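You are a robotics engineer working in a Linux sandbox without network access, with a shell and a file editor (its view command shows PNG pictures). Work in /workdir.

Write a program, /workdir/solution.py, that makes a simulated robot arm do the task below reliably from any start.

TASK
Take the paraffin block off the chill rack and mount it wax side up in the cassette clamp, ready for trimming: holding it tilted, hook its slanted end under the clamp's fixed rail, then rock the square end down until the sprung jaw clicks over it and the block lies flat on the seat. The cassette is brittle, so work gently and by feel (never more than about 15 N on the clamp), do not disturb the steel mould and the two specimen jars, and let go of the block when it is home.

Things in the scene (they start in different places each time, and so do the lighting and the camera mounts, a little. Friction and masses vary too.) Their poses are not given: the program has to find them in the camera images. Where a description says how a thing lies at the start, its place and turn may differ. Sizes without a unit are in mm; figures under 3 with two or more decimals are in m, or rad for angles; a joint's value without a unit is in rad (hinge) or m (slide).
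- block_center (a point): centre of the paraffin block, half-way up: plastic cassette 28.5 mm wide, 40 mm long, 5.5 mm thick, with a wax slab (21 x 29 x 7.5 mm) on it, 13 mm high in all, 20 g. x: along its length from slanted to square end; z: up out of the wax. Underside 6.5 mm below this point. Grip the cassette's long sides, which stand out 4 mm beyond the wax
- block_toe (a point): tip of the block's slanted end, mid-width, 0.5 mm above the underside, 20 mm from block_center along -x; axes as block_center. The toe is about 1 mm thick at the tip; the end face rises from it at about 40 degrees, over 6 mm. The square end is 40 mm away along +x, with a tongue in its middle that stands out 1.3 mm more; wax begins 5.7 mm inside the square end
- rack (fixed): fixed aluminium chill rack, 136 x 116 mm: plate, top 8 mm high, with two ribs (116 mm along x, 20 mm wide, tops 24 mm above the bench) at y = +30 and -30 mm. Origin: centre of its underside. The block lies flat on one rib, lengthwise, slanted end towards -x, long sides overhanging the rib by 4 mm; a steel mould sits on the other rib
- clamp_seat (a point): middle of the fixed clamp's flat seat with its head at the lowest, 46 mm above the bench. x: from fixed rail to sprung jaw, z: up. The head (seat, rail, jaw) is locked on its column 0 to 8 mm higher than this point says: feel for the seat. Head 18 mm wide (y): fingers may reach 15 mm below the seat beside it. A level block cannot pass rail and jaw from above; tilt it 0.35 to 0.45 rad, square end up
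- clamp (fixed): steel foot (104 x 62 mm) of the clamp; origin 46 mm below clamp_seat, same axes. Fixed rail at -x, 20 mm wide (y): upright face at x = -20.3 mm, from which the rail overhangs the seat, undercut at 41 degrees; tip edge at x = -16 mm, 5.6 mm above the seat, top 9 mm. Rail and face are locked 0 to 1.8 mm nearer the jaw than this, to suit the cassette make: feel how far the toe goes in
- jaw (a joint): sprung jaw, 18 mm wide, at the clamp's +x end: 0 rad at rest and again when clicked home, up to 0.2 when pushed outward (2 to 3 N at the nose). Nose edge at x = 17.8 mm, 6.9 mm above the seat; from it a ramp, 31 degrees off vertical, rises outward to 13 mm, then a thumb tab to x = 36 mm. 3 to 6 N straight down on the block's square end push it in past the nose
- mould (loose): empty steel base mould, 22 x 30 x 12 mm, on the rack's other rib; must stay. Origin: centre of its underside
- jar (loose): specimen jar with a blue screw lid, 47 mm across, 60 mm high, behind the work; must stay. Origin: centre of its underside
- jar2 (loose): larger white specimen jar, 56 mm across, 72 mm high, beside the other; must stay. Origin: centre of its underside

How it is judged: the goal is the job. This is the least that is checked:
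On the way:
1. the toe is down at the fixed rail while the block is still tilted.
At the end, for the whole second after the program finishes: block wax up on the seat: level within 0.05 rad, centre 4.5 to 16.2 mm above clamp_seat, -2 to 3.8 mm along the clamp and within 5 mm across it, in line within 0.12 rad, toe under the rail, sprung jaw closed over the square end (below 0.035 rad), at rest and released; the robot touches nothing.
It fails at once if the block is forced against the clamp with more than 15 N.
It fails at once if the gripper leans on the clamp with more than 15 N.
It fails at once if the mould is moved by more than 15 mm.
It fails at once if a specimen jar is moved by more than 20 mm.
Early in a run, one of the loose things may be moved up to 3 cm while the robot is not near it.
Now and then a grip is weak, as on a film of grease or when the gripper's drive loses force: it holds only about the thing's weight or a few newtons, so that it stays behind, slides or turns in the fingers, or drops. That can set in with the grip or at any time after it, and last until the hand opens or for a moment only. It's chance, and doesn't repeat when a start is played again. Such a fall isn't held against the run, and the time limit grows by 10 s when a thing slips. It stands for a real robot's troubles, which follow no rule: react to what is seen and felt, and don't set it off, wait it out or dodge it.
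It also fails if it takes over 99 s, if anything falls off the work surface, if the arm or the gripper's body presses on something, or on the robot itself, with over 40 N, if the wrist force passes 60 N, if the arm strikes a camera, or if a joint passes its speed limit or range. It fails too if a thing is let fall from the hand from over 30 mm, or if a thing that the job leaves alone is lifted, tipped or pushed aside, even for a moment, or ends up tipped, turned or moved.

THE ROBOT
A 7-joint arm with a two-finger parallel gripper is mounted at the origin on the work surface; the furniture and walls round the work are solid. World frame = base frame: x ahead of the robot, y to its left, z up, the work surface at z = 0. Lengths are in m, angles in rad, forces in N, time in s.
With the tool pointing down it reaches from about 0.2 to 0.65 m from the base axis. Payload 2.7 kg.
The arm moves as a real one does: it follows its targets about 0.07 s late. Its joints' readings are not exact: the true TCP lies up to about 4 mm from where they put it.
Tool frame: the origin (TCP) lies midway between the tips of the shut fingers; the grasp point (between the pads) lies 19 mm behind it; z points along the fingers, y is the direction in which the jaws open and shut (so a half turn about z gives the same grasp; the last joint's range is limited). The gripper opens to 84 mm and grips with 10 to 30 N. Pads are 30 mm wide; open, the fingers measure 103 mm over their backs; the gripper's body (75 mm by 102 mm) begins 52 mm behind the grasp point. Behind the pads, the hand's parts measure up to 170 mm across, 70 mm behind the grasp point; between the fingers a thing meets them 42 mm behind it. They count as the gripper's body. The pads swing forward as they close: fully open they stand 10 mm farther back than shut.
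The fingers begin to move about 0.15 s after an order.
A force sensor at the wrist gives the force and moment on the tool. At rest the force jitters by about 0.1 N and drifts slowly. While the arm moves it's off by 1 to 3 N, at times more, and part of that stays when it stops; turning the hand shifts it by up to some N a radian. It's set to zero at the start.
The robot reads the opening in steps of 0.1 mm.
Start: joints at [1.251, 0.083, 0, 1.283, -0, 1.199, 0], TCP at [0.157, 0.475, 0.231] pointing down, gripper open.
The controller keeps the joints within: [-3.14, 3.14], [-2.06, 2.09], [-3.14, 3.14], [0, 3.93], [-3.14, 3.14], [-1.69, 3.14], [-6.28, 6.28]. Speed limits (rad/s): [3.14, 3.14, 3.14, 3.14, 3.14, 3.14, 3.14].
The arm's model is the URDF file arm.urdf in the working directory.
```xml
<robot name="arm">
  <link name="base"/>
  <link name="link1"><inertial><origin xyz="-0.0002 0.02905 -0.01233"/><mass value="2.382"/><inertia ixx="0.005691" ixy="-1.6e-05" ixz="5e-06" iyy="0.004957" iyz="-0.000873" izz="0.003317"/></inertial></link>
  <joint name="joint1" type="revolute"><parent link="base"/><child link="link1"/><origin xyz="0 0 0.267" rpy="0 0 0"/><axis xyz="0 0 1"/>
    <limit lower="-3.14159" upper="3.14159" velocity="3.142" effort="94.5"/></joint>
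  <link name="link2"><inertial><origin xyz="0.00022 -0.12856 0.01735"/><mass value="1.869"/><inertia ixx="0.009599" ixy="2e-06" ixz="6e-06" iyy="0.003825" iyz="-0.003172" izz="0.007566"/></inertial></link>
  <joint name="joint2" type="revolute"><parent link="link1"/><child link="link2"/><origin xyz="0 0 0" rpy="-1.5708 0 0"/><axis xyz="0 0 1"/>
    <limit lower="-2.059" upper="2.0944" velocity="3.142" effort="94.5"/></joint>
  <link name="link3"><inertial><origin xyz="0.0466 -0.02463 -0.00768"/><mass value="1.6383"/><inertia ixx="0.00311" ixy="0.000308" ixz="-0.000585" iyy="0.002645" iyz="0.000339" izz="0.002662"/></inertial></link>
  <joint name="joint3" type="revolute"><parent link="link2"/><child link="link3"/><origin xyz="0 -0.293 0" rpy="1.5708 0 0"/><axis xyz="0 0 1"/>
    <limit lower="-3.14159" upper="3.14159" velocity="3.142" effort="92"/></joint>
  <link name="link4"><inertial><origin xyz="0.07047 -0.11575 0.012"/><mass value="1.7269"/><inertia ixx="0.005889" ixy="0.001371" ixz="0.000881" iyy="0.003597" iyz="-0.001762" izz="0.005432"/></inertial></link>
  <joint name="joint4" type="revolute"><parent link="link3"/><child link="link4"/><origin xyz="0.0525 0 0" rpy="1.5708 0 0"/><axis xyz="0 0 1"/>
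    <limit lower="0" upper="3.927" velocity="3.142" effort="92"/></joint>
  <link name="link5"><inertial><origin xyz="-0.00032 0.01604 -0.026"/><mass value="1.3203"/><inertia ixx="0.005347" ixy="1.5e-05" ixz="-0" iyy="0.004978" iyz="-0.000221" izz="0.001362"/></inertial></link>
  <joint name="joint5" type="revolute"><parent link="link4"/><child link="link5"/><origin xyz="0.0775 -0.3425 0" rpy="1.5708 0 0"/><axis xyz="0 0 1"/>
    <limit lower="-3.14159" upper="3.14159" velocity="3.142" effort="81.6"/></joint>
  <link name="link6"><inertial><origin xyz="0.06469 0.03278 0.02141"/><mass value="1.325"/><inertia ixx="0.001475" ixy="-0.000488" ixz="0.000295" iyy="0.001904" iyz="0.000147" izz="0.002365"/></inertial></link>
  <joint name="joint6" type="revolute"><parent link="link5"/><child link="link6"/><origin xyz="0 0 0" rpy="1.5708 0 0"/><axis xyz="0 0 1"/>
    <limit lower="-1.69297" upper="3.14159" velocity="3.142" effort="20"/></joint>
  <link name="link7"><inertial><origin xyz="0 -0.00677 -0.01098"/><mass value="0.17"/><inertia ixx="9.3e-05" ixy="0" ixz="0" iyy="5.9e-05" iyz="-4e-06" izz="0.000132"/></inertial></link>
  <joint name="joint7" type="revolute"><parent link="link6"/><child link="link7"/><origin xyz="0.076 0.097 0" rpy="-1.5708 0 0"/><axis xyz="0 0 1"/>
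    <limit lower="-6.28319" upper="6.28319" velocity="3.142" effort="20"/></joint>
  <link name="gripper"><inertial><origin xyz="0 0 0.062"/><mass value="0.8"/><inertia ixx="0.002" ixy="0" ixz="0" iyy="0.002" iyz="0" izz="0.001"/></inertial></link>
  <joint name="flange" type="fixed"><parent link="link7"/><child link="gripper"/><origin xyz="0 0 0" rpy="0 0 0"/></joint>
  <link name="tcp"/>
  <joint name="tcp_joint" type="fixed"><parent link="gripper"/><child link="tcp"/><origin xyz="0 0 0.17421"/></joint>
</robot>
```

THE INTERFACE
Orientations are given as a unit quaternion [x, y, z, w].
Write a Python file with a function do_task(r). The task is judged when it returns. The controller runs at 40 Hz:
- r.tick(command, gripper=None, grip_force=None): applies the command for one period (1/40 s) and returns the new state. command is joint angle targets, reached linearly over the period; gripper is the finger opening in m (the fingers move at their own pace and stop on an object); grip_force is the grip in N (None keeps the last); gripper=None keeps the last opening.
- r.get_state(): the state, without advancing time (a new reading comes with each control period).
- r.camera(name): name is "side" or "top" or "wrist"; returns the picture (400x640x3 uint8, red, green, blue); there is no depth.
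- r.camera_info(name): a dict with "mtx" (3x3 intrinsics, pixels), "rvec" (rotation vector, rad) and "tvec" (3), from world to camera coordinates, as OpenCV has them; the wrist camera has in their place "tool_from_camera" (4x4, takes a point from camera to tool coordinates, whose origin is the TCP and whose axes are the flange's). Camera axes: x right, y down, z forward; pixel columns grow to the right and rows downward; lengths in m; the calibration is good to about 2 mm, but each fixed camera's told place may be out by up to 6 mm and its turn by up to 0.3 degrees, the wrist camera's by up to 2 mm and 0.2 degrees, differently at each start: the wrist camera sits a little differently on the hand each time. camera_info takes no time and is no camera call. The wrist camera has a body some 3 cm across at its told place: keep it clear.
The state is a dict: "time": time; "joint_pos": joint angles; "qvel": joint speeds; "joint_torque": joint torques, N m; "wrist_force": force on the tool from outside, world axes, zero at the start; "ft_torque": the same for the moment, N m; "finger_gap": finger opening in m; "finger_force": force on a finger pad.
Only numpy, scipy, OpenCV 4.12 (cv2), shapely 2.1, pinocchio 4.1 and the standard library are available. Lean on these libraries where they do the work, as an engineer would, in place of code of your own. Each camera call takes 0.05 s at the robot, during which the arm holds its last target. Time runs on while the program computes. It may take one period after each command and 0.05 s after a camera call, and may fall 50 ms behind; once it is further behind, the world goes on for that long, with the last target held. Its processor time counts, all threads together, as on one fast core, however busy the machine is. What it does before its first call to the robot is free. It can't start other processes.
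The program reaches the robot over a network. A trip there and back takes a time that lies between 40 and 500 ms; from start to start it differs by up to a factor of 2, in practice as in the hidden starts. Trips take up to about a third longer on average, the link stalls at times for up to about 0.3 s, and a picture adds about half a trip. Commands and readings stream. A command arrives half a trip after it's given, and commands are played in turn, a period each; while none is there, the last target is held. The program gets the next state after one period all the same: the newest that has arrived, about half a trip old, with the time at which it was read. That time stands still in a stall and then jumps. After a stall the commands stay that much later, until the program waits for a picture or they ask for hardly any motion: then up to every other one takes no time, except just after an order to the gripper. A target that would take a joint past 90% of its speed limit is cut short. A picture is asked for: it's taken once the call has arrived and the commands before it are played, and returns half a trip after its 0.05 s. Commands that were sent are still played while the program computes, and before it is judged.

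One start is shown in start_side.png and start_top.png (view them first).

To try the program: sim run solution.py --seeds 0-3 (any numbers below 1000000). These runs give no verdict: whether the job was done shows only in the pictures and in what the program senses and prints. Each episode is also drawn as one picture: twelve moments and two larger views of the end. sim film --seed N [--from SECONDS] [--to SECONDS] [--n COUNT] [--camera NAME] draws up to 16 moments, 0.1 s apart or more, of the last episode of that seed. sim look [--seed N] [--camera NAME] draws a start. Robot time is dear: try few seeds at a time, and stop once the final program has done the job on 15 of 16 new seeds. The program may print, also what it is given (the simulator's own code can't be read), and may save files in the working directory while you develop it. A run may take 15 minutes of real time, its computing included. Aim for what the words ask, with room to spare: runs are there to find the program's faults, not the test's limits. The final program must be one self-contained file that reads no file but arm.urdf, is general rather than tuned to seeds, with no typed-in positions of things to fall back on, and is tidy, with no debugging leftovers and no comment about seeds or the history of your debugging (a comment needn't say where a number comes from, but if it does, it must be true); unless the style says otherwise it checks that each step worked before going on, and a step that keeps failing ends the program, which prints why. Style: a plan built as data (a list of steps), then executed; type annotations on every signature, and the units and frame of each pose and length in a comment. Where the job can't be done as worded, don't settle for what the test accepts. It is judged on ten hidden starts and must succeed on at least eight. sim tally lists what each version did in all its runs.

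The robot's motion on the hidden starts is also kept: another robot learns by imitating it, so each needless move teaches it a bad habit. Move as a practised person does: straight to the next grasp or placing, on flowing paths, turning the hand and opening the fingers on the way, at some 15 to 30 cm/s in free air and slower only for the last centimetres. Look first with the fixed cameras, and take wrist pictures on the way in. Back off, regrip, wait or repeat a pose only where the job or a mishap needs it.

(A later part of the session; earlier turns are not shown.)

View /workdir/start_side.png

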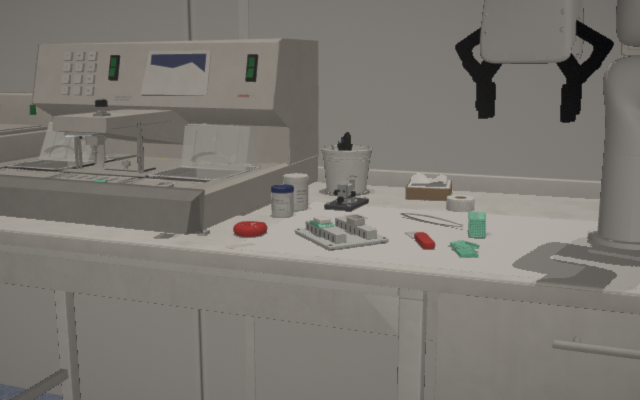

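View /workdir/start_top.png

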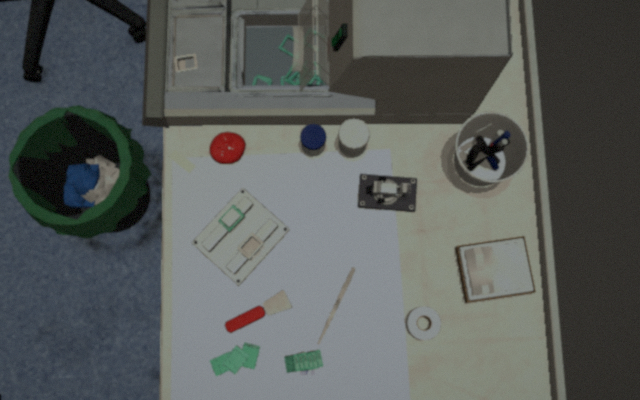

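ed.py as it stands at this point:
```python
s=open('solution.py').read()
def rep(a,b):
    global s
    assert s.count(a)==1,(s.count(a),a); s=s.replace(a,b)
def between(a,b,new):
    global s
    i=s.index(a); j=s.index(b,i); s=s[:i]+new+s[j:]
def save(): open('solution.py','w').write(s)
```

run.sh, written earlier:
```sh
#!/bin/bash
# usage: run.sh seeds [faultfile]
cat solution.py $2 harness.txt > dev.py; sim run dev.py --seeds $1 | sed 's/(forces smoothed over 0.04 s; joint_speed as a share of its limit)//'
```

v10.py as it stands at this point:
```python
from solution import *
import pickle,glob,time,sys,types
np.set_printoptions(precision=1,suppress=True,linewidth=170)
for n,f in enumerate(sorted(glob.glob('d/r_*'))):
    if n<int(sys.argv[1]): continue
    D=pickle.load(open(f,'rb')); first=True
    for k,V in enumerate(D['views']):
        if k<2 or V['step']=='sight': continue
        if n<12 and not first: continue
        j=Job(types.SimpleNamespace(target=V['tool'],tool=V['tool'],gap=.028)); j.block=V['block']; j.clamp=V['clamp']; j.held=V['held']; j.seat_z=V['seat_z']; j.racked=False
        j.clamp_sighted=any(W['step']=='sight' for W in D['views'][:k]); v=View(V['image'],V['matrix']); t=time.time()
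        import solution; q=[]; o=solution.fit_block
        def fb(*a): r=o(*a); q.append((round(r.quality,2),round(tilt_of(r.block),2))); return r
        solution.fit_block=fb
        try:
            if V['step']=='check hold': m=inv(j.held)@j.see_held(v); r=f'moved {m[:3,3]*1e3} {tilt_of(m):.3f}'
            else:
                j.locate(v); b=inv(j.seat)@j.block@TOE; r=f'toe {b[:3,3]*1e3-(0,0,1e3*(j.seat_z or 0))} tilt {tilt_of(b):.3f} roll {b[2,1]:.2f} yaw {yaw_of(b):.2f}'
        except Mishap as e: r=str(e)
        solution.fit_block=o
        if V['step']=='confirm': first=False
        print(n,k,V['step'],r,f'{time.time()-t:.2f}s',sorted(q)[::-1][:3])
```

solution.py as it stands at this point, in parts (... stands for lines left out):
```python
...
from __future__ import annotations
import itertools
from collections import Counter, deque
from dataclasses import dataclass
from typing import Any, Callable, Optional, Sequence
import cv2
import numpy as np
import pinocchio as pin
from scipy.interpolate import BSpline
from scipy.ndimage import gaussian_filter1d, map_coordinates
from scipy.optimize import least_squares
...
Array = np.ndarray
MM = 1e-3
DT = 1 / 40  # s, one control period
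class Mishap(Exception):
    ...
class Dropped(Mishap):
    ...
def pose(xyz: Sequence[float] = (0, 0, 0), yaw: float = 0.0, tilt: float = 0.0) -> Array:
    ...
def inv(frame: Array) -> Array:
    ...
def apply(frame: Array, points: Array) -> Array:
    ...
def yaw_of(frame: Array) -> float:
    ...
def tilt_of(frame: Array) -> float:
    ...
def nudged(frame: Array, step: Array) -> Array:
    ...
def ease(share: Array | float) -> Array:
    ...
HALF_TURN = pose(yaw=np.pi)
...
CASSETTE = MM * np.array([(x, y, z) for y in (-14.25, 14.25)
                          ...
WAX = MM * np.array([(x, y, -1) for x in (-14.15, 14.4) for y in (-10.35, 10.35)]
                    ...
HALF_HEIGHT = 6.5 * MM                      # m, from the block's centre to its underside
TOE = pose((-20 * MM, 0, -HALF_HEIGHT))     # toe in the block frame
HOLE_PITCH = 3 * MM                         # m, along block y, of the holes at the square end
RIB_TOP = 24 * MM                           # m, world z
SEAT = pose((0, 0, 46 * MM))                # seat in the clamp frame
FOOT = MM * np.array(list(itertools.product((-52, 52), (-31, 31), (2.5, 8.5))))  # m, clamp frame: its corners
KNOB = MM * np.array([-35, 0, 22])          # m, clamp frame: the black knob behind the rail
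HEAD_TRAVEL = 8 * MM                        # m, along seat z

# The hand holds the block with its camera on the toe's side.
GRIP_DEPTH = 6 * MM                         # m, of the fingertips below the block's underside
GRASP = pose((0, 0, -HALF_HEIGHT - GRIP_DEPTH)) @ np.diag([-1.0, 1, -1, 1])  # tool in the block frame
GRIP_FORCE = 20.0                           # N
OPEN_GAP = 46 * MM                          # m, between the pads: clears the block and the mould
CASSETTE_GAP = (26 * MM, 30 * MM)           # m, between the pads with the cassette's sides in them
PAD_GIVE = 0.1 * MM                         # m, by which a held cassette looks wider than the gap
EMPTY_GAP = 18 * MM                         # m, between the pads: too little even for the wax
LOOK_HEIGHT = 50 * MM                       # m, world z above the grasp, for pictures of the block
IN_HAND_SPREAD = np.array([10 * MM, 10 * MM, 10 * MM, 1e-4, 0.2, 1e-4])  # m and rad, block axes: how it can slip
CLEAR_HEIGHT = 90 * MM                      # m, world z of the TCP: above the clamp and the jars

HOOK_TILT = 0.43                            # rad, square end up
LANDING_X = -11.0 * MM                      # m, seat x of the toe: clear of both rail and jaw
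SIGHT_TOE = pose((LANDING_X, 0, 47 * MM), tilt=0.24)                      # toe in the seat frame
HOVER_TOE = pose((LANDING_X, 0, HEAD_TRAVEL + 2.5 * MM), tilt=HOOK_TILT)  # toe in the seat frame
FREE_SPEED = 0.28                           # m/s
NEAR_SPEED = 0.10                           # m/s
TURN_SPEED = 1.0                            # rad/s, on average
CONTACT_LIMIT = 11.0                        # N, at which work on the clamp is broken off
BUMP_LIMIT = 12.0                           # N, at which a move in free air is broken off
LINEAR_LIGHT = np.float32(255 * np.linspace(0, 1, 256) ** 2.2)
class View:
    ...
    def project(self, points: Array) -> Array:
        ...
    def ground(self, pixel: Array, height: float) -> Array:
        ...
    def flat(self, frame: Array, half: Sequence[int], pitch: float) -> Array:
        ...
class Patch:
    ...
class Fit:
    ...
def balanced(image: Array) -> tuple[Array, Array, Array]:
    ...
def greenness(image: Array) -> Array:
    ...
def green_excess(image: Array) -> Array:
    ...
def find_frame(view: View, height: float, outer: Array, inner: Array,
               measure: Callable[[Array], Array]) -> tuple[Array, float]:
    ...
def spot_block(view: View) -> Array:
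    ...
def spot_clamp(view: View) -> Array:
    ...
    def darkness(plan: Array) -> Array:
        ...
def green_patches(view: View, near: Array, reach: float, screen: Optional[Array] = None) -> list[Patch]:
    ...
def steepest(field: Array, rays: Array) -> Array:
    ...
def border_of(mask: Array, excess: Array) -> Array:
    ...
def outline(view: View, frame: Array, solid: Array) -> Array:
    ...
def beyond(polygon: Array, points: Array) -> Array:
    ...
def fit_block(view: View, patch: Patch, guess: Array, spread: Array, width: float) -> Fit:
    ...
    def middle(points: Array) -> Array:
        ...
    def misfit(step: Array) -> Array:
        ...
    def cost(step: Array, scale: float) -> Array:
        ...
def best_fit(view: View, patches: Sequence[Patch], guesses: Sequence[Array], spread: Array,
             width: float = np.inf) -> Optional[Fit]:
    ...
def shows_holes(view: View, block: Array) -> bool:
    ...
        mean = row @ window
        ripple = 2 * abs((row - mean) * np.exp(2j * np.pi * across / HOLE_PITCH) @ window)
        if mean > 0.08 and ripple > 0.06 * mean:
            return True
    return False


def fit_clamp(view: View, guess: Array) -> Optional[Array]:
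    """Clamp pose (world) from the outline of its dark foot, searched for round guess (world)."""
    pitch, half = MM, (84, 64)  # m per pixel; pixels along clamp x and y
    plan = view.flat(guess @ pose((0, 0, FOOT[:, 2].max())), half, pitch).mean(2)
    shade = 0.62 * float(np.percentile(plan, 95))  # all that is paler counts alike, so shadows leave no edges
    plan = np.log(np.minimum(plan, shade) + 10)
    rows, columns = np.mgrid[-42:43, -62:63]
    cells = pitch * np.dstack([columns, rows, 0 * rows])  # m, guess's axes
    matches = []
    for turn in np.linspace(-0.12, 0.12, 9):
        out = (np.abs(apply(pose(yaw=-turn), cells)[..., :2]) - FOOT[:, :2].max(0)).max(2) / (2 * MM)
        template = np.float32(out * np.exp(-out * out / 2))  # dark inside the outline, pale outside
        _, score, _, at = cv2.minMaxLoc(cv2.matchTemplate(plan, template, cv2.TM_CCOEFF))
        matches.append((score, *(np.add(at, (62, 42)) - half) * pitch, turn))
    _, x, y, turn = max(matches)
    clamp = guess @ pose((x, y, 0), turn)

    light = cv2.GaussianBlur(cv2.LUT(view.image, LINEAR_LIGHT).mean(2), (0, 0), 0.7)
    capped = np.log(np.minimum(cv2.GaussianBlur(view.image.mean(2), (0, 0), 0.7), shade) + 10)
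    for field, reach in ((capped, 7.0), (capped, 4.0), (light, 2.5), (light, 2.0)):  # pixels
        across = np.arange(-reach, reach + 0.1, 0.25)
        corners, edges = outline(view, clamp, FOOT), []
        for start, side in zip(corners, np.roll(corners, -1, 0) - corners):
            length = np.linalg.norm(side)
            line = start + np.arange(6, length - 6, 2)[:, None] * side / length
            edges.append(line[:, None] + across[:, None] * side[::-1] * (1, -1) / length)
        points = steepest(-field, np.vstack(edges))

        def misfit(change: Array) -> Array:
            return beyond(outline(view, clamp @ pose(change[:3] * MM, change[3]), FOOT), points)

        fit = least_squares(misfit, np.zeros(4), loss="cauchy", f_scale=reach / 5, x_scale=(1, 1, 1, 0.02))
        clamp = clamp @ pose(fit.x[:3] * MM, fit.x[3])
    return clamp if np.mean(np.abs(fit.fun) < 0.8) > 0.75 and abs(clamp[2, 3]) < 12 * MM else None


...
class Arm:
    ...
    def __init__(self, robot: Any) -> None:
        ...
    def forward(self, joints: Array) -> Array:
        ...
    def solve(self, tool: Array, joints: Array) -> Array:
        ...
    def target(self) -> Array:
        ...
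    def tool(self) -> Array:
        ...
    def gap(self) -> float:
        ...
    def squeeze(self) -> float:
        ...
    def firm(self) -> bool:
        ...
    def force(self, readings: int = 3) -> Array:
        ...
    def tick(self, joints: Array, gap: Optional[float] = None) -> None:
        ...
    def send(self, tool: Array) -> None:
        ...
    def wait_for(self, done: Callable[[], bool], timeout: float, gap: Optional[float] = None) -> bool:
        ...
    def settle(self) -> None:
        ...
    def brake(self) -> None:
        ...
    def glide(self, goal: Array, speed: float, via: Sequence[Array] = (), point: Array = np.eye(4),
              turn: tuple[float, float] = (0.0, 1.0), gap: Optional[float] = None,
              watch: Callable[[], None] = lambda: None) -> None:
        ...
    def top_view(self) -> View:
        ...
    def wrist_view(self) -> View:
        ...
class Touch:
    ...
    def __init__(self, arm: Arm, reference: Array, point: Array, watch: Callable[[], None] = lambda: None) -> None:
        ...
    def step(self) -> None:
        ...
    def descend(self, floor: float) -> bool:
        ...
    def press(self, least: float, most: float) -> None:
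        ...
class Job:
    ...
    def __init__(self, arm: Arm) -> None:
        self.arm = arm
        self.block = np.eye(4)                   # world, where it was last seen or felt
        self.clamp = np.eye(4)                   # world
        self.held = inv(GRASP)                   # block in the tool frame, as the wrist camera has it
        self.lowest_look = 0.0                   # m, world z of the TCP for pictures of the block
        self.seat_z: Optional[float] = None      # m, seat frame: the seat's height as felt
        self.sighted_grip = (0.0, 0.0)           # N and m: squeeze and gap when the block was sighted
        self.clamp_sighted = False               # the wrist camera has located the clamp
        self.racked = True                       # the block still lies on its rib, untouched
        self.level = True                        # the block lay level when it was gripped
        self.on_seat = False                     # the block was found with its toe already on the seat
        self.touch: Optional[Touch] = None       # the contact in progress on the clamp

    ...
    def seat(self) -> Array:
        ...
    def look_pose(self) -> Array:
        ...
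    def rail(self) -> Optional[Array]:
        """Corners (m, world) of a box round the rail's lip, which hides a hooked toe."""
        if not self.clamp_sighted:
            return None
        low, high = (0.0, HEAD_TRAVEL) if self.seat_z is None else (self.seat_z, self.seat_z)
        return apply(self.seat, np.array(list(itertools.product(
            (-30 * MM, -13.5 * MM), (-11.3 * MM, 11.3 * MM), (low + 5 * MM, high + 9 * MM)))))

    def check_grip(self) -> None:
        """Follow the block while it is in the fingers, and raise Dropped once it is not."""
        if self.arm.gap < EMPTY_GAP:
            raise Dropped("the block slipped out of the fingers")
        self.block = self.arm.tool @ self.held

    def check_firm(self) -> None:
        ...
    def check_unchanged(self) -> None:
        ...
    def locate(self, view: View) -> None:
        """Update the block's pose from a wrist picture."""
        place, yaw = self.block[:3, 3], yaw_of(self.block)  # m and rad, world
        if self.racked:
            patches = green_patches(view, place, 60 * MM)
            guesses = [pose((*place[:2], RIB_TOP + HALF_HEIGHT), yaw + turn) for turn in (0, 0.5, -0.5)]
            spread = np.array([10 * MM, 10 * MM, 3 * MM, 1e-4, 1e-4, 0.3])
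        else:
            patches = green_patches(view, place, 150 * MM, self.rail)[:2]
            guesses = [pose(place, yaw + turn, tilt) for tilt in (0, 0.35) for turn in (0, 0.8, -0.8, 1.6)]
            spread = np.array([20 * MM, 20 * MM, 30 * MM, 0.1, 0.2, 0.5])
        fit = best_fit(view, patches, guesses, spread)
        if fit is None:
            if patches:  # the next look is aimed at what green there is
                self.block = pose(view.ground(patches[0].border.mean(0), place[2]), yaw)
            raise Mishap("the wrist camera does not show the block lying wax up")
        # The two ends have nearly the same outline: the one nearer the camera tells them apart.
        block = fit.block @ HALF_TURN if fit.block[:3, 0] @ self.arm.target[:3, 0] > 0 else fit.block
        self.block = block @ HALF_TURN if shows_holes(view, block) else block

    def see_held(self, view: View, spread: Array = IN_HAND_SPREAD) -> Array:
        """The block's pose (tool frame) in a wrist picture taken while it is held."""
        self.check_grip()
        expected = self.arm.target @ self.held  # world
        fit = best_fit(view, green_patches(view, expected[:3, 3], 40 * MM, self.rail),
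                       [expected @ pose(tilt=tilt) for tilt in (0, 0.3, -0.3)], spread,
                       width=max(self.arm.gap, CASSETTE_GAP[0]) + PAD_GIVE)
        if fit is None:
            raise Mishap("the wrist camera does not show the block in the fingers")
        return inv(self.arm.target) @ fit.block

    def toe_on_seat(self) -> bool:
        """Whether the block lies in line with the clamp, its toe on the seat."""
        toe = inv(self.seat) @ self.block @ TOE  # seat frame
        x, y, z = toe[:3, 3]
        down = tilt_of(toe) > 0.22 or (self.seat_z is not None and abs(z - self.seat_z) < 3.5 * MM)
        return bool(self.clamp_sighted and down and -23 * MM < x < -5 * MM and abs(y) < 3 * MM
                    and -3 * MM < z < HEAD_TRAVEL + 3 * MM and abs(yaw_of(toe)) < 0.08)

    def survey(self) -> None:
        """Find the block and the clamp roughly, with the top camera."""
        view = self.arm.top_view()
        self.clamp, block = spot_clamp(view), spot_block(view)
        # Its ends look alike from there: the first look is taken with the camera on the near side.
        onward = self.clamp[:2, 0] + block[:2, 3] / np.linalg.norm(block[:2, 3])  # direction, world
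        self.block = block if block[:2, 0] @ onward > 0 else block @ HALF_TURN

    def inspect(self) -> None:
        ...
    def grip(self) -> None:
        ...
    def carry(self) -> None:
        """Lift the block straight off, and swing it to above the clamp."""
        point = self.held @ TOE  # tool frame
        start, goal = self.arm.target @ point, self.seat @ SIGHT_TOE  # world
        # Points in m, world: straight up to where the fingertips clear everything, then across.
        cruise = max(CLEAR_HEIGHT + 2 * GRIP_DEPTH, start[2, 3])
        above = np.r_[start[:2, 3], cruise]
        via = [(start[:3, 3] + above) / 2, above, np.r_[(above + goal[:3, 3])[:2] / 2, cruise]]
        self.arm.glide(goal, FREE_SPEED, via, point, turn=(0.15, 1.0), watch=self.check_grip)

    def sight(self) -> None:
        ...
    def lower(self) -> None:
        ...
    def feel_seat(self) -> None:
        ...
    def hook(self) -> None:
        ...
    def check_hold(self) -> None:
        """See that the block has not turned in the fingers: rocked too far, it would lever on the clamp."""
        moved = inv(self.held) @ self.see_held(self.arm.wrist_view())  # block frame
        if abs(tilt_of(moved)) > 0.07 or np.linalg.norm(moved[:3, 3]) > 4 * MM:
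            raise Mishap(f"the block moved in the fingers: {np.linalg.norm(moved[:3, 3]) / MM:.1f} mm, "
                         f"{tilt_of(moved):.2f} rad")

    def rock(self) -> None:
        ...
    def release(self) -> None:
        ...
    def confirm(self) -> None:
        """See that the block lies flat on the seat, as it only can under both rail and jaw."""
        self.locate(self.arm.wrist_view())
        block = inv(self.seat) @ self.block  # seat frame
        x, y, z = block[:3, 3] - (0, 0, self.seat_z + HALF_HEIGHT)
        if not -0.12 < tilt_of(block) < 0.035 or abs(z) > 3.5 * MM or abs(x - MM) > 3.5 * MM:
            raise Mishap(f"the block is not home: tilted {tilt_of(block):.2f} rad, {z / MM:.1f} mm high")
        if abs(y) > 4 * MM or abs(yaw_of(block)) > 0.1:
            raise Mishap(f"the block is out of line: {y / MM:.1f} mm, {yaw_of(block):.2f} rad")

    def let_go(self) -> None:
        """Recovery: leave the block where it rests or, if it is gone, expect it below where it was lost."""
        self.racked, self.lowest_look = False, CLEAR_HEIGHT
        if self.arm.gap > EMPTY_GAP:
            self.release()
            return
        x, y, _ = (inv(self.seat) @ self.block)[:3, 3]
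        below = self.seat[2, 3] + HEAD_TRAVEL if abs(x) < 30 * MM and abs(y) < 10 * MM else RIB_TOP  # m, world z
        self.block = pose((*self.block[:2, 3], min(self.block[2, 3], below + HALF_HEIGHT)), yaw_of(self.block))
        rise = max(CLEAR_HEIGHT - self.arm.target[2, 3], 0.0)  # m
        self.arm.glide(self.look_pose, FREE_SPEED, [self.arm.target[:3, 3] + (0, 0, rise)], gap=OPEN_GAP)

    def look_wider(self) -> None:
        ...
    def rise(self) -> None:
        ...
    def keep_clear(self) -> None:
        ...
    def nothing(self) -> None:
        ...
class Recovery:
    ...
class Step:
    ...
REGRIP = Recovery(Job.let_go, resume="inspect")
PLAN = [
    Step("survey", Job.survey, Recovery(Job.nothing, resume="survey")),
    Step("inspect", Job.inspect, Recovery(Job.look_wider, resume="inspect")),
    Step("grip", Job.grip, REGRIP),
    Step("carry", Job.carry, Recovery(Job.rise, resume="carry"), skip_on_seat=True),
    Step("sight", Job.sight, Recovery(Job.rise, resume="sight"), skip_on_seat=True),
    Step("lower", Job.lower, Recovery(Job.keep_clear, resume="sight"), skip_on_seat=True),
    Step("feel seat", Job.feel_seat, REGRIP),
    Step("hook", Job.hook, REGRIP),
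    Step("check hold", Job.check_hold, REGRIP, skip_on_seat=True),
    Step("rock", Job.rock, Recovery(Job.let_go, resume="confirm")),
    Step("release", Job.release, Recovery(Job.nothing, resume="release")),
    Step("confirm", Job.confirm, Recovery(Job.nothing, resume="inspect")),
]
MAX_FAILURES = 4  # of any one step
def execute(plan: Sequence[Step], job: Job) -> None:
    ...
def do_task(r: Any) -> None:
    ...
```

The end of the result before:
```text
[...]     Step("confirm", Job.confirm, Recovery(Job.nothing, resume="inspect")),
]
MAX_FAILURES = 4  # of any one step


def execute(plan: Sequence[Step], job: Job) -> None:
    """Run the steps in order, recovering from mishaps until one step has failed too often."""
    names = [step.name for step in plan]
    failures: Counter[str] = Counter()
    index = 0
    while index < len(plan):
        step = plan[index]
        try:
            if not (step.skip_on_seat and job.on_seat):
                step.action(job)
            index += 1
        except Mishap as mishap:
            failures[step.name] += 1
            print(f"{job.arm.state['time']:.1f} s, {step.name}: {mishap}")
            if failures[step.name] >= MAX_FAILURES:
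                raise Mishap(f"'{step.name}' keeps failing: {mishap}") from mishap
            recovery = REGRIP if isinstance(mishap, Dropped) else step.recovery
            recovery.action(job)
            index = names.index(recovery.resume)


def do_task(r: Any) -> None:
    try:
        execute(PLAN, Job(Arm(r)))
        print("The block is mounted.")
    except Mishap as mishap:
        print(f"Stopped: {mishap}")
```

```bash
cd /workdir; python3 - <<'E'
from ed import *
rep("PAD_GIVE = 0.1 * MM                         # m, by which a held cassette looks wider than the gap\n","")
rep("width=max(self.arm.gap, CASSETTE_GAP[0]) + PAD_GIVE)","width=max(self.arm.gap, CASSETTE_GAP[0]))  # the pads hide its very edges")
rep('''def fit_clamp(''','''def toe_hidden(view: View, block: Array) -> bool:
    """Whether something covers the middle of the slanted face of block (world)."""
    face = MM * np.array([(-17.8, y, -3.7) for y in range(-7, 8)])  # m, block frame
    pixels = view.project(apply(block, face))
    return bool(np.median(map_coordinates(greenness(view.image), pixels.T[::-1], order=1)) < 0.07)


def fit_clamp(''')
rep('''        self.block = block @ HALF_TURN if shows_holes(view, block) else block
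''','''        self.block = block @ HALF_TURN if shows_holes(view, block) else block
        self.hooked = self.over_seat(self.block) and toe_hidden(view, self.block)
''')
rep('''        self.on_seat = False ''','''        self.hooked = False                      # the block was seen with its toe under the rail
        self.on_seat = False ''')
rep('''    def check_grip(self)''','''    def over_seat(self, block: Array) -> bool:
        """Whether the centre of block (world) is on or above the clamp's head."""
        x, y, z = (inv(self.seat) @ block)[:3, 3]  # m, seat frame
        return bool(abs(x) < 30 * MM and abs(y) < 10 * MM and z > 0)

    def check_grip(self)''')
between("        down = tilt_of(toe) > 0.22","    def survey",'''        down = self.hooked or (tilt_of(toe) > 0.22 and -23 * MM < x < -5 * MM and abs(z) < HEAD_TRAVEL + 3 * MM)
        return bool(self.clamp_sighted and down and abs(y) < 5 * MM and abs(yaw_of(toe)) < 0.15)

''')
between("        # Points in m, world: straight up","    def sight",'''        # Points in m, world: up to where the fingertips clear everything, then across.
        cruise = max(CLEAR_HEIGHT + 2 * GRIP_DEPTH, start[2, 3])
        above = np.r_[start[:2, 3], cruise]
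        via = [(start[:3, 3] + above) / 2, above, np.r_[(above + goal[:3, 3])[:2] / 2, cruise]]
        if self.hooked:  # askew under the rail: out at a slant, between the rail's lip and the jaw's ramp
            via = [start[:3, 3] + self.seat[:3, :3] @ (10 * MM, 0, rise) for rise in (15 * MM, 30 * MM)]
        speed = NEAR_SPEED / 2 if self.hooked else FREE_SPEED
        self.arm.glide(goal, speed, via, point, turn=(0.15, 1.0), watch=self.check_grip)

''')
between('''        """See that the block lies flat on the seat''',"        if abs(y) > 4",'''        """See that the block is under the rail and level, as it can only be with the jaw closed over it."""
        self.locate(self.arm.wrist_view())
        block = inv(self.seat) @ self.block  # seat frame
        y = block[1, 3]                      # m, across the clamp
        if not self.hooked:
            raise Mishap("the toe is not under the rail")
        if not -0.12 < tilt_of(block) < 0.035:
            raise Mishap(f"the block is not home: tilted {tilt_of(block):.2f} rad")
''')
rep('''        x, y, _ = (inv(self.seat) @ self.block)[:3, 3]
        below = self.seat[2, 3] + HEAD_TRAVEL if abs(x) < 30 * MM and abs(y) < 10 * MM else RIB_TOP  # m, world z
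''','''        below = self.seat[2, 3] + HEAD_TRAVEL if self.over_seat(self.block) else RIB_TOP  # m, world z
''')
rep("np.linalg.norm(moved[:3, 3]) > 4 * MM","np.linalg.norm(moved[:3, 3]) > 3 * MM")
save()
E
sed -i "s/yaw {yaw_of(b):.2f}'/yaw {yaw_of(b):.2f} hooked {j.hooked} on {j.toe_on_seat()}'/" v10.py; python3 v10.py 0 | cut -c1-120
```

```text
0 3 confirm toe [-18.   -0.7   1.8] tilt -0.021 roll -0.00 yaw -0.00 hooked True on True 0.10s [(0.88, -0.02)]
1 3 confirm toe [-18.2  -0.7   1.2] tilt -0.013 roll -0.00 yaw -0.00 hooked True on True 0.08s [(0.94, -0.01)]
2 3 confirm toe [-18.3  -0.1   0.5] tilt -0.020 roll -0.01 yaw -0.01 hooked True on True 0.08s [(0.89, -0.02)]
3 3 confirm toe [-17.7  -0.7   1.2] tilt -0.029 roll -0.01 yaw -0.00 hooked True on True 0.08s [(0.91, -0.03)]
4 3 confirm toe [-17.7  -0.3  -0.1] tilt -0.012 roll -0.01 yaw -0.00 hooked True on True 0.08s [(0.93, -0.01)]
5 3 confirm toe [-18.7  -0.4  -0.1] tilt -0.007 roll -0.02 yaw -0.00 hooked True on True 0.08s [(0.91, -0.01)]
6 2 inspect toe [-277.4 -117.2  -21.5] tilt -0.002 roll -0.02 yaw 0.53 hooked False on False 0.07s [(0.91, -0.0)]
6 4 confirm toe [-18.7   0.3  -0.1] tilt -0.020 roll -0.00 yaw -0.00 hooked True on True 0.08s [(0.88, -0.02)]
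7 3 confirm toe [-18.4  -0.6   1.7] tilt -0.025 roll -0.01 yaw -0.00 hooked True on True 0.07s [(0.88, -0.02)]
8 3 confirm toe [-18.1  -0.4  -0.8] tilt 0.004 roll -0.01 yaw -0.00 hooked True on True 0.06s [(0.91, 0.0)]
9 3 confirm toe [-19.6  -0.1   1.8] tilt -0.033 roll 0.03 yaw -0.00 hooked True on True 0.06s [(0.85, -0.03)]
10 3 confirm toe [-18.7   0.    0.5] tilt -0.004 roll -0.00 yaw -0.01 hooked True on True 0.05s [(0.92, -0.0)]
11 3 confirm toe [-17.7  -0.3   0.7] tilt -0.017 roll -0.02 yaw -0.00 hooked True on True 0.04s [(0.91, -0.02)]
12 3 check hold moved [-0.6 -0.   0.5] 0.004 0.04s [(0.88, 0.43)]
12 4 inspect toe [-17.8  -1.2   0.7] tilt 0.299 roll -0.01 yaw -0.01 hooked True on True 0.06s [(0.85, 0.3)]
12 5 confirm toe [-18.4  -1.9  -0.7] tilt 0.109 roll -0.02 yaw -0.00 hooked True on True 0.05s [(0.91, 0.11)]
12 6 inspect toe [-18.5  -1.6  -0.2] tilt 0.093 roll -0.01 yaw 0.00 hooked True on True 0.06s [(0.87, 0.09)]
12 7 confirm toe [-17.7  -1.9  -0.4] tilt -0.005 roll -0.01 yaw -0.01 hooked True on True 0.05s [(0.94, -0.01)]
13 3 inspect toe [-14.   -1.    2.5] tilt 0.389 roll -0.00 yaw 0.00 hooked False on True 0.06s [(0.86, 0.39)]
13 4 confirm toe [-18.4  -1.2  -0.9] tilt -0.010 roll -0.01 yaw -0.00 hooked True on True 0.06s [(0.89, -0.01)]
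14 3 inspect toe [ 45.6 -93.8 -41.8] tilt 0.037 roll -0.14 yaw 1.39 hooked False on False 0.53s [(0.71, 0.04), (0.5, -0.
14 4 inspect toe [ 48.9 -93.5 -45.3] tilt -0.004 roll -0.00 yaw 1.38 hooked False on False 0.05s [(0.82, -0.0)]
14 6 check hold moved [-0.7 -0.1  0.9] 0.002 0.04s [(0.9, 0.43)]
14 7 inspect toe [-19.6  -1.    1.3] tilt 0.295 roll -0.00 yaw -0.01 hooked True on True 0.06s [(0.86, 0.3)]
14 8 confirm toe [-19.8  -1.7  -1.5] tilt -0.012 roll 0.00 yaw -0.00 hooked True on True 0.06s [(0.9, -0.01)]
14 9 inspect toe [-19.5  -1.2  -1.8] tilt 0.003 roll -0.00 yaw -0.00 hooked True on True 0.05s [(0.9, 0.0)]
14 10 inspect toe [-19.7  -1.6   1.1] tilt -0.009 roll -0.01 yaw -0.00 hooked True on True 0.06s [(0.89, -0.01)]
14 11 confirm toe [-19.7  -1.9   0.1] tilt -0.006 roll -0.00 yaw -0.00 hooked True on True 0.06s [(0.9, -0.01)]
15 2 inspect toe [-151.1    9.3  -40.4] tilt -0.050 roll -0.00 yaw -2.83 hooked False on False 0.53s [(0.82, 0.05), (0.8
15 3 inspect toe [-191.8   -1.3  -37.4] tilt -0.160 roll 0.01 yaw 0.30 hooked False on False 0.43s [(0.71, 0.16), (0.7, 
15 4 inspect toe [-190.3   -2.7  -41.8] tilt -0.029 roll 0.01 yaw 0.32 hooked False on False 0.36s [(0.8, -0.03), (0.8, 
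15 6 check hold moved [-1.2 -0.1  1.4] 0.009 0.04s [(0.89, 0.44)]
15 7 inspect toe [-17.5  -1.3   1.4] tilt 0.301 roll 0.00 yaw -0.01 hooked True on True 0.53s [(0.79, 0.3), (0.78, 0.29)
15 8 confirm toe [-18.3  -2.1  -1.9] tilt 0.036 roll -0.00 yaw -0.00 hooked True on True 0.04s [(0.87, 0.04)]
15 9 inspect toe [-18.   -1.8  -1.9] tilt 0.054 roll -0.00 yaw 0.00 hooked True on True 0.23s [(0.83, 0.05), (0.82, 0.04
15 10 confirm toe [-17.9  -2.4  -0.1] tilt -0.009 roll -0.00 yaw -0.00 hooked True on True 0.05s [(0.85, -0.01)]
16 3 check hold moved [ 0.7  0.1 -4.5] -0.086 0.12s [(0.7, 0.34), (0.0, 0.5), (0.0, 0.38)]
16 4 inspect toe [-18.4  -1.   -3.2] tilt 0.293 roll -0.02 yaw -0.00 hooked True on True 0.06s [(0.87, 0.29)]
16 5 inspect toe [-18.3  -0.3  -3.6] tilt 0.295 roll -0.01 yaw -0.00 hooked True on True 0.06s [(0.87, 0.29)]
16 6 confirm toe [-18.4  -0.1   1.3] tilt -0.037 roll -0.01 yaw -0.00 hooked True on True 0.06s [(0.91, -0.04)]
18 3 check hold moved [ 0.4 -0.1 -2. ] -0.168 0.09s [(0.81, 0.26), (0.8, 0.31), (0.67, 0.38)]
18 4 inspect toe [-18.1  -0.7   0.1] tilt 0.288 roll 0.00 yaw -0.01 hooked True on True 0.06s [(0.89, 0.29)]
18 5 confirm toe [-18.2  -0.2   0.6] tilt -0.025 roll -0.01 yaw -0.00 hooked True on True 0.05s [(0.93, -0.03)]
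19 4 check hold moved [-0.5  0.   0.6] -0.007 0.04s [(0.89, 0.42)]
19 5 confirm toe [-17.8  -0.6   1. ] tilt -0.016 roll -0.00 yaw -0.00 hooked True on True 0.06s [(0.91, -0.02)]
20 3 check hold moved [-0.9 -0.1  1. ] 0.006 0.04s [(0.91, 0.44)]
20 4 confirm toe [-19.2  -1.1   1.1] tilt 0.291 roll -0.03 yaw -0.00 hooked True on True 0.07s [(0.89, 0.29)]
20 5 inspect toe [-18.9  -0.8   1.7] tilt 0.279 roll -0.02 yaw -0.00 hooked True on True 0.09s [(0.87, 0.28)]
20 6 confirm toe [-19.5  -0.7   1.3] tilt -0.022 roll -0.03 yaw -0.00 hooked True on True 0.09s [(0.93, -0.02)]
21 3 inspect the wrist camera does not show the block lying wax up 0.87s [(0.51, 0.53), (0.0, 0.34), (0.0, 0.32)]
21 4 inspect the wrist camera does not show the block lying wax up 0.50s [(0.59, 0.63), (0.58, 0.62), (0.57, 0.62)]
22 5 inspect toe [-11.7  -3.3   2.8] tilt 0.421 roll 0.01 yaw -0.06 hooked False on True 0.06s [(0.85, 0.42)]
22 7 check hold moved [-1.3 -0.1  1.5] -0.008 0.11s [(0.79, 0.42), (0.79, 0.42), (0.78, 0.42)]
22 8 confirm toe [-18.   -0.5   0.4] tilt -0.022 roll -0.01 yaw -0.00 hooked True on True 0.06s [(0.92, -0.02)]
```

```bash
cd /workdir; sed -i 's/-0.12 < tilt_of(block) < 0.035/-0.12 < tilt_of(block) < 0.02/' solution.py; ./run.sh 100-107 | grep -v drawn
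```

```text
seed 100: ran (20.54 s, 0.07 s of it while the program computed)
  peaks : {'wrist_N': 5.44, 'joint_speed': 0.55}
  printed:
    0.0 survey  | 3.2 inspect [480.89 122.53  32.4 ] yaw -0.54 tilt 0.00 on_seat False
    4.7 grip  | 6.5 carry  | 7.0 sight clamp [ 566.32 -159.9     3.85] -1.62 held [ 0.09 -0.67 -0.09] -0.000
    8.2 lower  | 12.2 feel seat [-10.98   0.02   1.02] | 14.2 hook [-16.77  -0.04   1.15] | 14.7 check hold [-0.32 -0.    0.17] -0.009 | 17.2 rock [-18.21  -0.02   0.75]
    18.6 release  | 19.1 confirm [ 2.32 -0.49 -0.47] tilt -0.033 yaw -0.001
    The block is mounted.
    /workdir/d/r_1799223831.150.pkl
seed 101: ran (19.02 s, 0.07 s of it while the program computed)
  peaks : {'wrist_N': 5.74, 'joint_speed': 0.5}
  printed:
    0.0 survey  | 3.1 inspect [485.39 115.81  32.72] yaw -0.75 tilt 0.00 on_seat False
    4.7 grip  | 6.2 carry  | 6.8 sight clamp [ 522.96 -127.32    3.24] -1.68 held [-0.57 -0.54  0.99] -0.000
    8.0 lower  | 10.5 feel seat [-10.98  -0.01   6.46] | 12.6 hook [-18.14   0.     6.56] | 13.2 check hold [-0.34 -0.05  0.39] -0.021 | 15.7 rock [-19.23   0.22   6.68]
    17.1 release  | 17.6 confirm [ 1.72 -0.19 -0.23] tilt -0.005 yaw -0.003
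    The block is mounted.
    /workdir/d/r_1799223820.640.pkl
seed 102: ran (20.42 s, 0.07 s of it while the program computed)
  peaks : {'wrist_N': 5.85, 'joint_speed': 0.32}
  printed:
    0.0 survey  | 3.3 inspect [485.02  65.88  30.72] yaw -1.40 tilt 0.00 on_seat False
    4.9 grip  | 6.3 carry  | 6.9 sight clamp [ 535.97 -120.9     0.61] -1.52 held [ 0.63 -0.89 -0.12] -0.000
    8.1 lower  | 11.3 feel seat [-10.98   0.02   4.08] | 13.8 hook [-18.3   -0.03   4.2 ] | 14.4 check hold [-0.22 -0.03  0.35] -0.021 | 16.9 rock [-20.54   0.26   4.17]
    18.3 release  | 18.9 confirm [-0.19 -0.09  0.17] tilt -0.037 yaw 0.001
    The block is mounted.
    /workdir/d/r_1799223825.508.pkl
seed 103: ran (18.96 s, 0.14 s of it while the program computed)
  peaks : {'wrist_N': 5.91, 'joint_speed': 0.51}
  printed:
    0.0 survey  | 3.2 inspect [530.47 117.57  32.33] yaw -0.64 tilt 0.00 on_seat False
    4.6 grip  | 6.2 carry  | 6.8 sight clamp [ 535.73 -153.51    2.74] -1.44 held [ 0.29  0.36 -0.13] -0.000
    8.0 lower  | 11.1 feel seat [-10.96   0.04   2.61] | 12.8 hook [-17.73  -0.02   2.77] | 13.2 check hold [-0.27  0.05  0.16] 0.005 | 15.8 rock [-19.36  -0.01   2.35]
    17.1 release  | 17.6 confirm [ 0.95 -0.45 -0.24] tilt -0.040 yaw -0.001
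    The block is mounted.
    /workdir/d/r_1799223821.040.pkl
seed 104: ran (19.98 s, 0.07 s of it while the program computed)
  peaks : {'wrist_N': 6.32, 'joint_speed': 0.33}
  printed:
    0.0 survey  | 3.0 inspect [477.55 148.1   32.41] yaw -1.40 tilt 0.00 on_seat False
    4.6 grip  | 6.1 carry  | 6.6 sight clamp [500.28 -79.62   3.1 ] -1.64 held [ 0.85 -1.05  0.03] -0.000
    7.8 lower  | 11.3 feel seat [-10.98   0.04   3.2 ] | 13.5 hook [-17.41   0.01   3.3 ] | 14.0 check hold [-0.47 -0.08  0.66] -0.024 | 16.5 rock [-18.88   0.11   2.91]
    18.0 release  | 18.6 confirm [ 1.6  -0.31 -0.4 ] tilt -0.023 yaw -0.001
    The block is mounted.
    /workdir/d/r_1799223881.629.pkl
seed 105: ran (23.12 s, 0.07 s of it while the program computed)
  peaks : {'wrist_N': 11.85, 'joint_speed': 0.67}
  printed:
    0.0 survey  | 3.0 inspect [429.48 154.6   32.32] yaw -0.87 tilt -0.00 on_seat False
    4.5 grip  | 6.3 carry  | 6.8 sight clamp [ 480.46 -157.9     2.13] -1.70 held [0.24 1.1  0.15] 0.000
    8.1 lower  | 9.6 feel seat [-11.02   0.09   9.13] | 12.2 hook [-17.68  -0.03   9.24] | 12.8 s, check hold: the block moved in the fingers: 2.8 mm, -0.09 rad
    14.9 inspect [ 479.64 -156.74   66.29] yaw -1.71 tilt 0.30 on_seat True
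    16.6 grip  | 17.1 feel seat [-18.24   0.09   6.02] | 17.7 hook [-18.58   0.08   6.08] | 19.6 rock [-19.23   0.12   6.31]
    21.1 release  | 21.6 confirm [ 1.48 -0.08  0.44] tilt -0.036 yaw -0.006
    The block is mounted.
    /workdir/d/r_1799223901.589.pkl
seed 106: ran (21.12 s, 0.07 s of it while the program computed)
  peaks : {'wrist_N': 6.17, 'joint_speed': 0.44}
  printed:
    0.0 survey  | 3.4 inspect [503.61  77.28  33.  ] yaw -1.04 tilt 0.00 on_seat False
    5.0 grip  | 6.4 carry  | 7.0 sight clamp [ 501.92 -141.24    2.68] -1.82 held [ 0.83 -0.25 -0.77] -0.000
    8.2 lower  | 12.8 feel seat [-10.98   0.03  -0.96] | 14.6 hook [-16.41   0.03  -0.85] | 15.2 check hold [-0.32  0.01  0.16] -0.006 | 17.7 rock [-18.07   0.34  -0.84]
    19.1 release  | 19.7 confirm [2.38 0.12 0.54] tilt -0.015 yaw -0.002
    The block is mounted.
    /workdir/d/r_1799223890.074.pkl
seed 107: ran (17.72 s, 0.15 s of it while the program computed)
  peaks : {'wrist_N': 9.96, 'joint_speed': 0.33}
  printed:
    0.0 survey  | 3.1 inspect [526.25 114.34  32.06] yaw -1.49 tilt 0.00 on_seat False
    4.6 grip  | 6.3 carry  | 6.8 sight clamp [ 505.79 -190.41    1.72] -1.17 held [ 0.15 -0.13  0.43] 0.000
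    8.0 lower  | 9.8 feel seat [-10.95   0.02   7.1 ] | 11.7 hook [-18.36  -0.03   7.28] | 12.1 check hold [-0.49 -0.07  0.5 ] -0.036 | 14.6 rock [-20.12  -0.02   7.46]
    15.9 release  | 16.3 confirm [ 0.6  -0.46 -0.84] tilt -0.018 yaw -0.002
    The block is mounted.
    /workdir/d/r_1799223887.218.pkl
8 run
```

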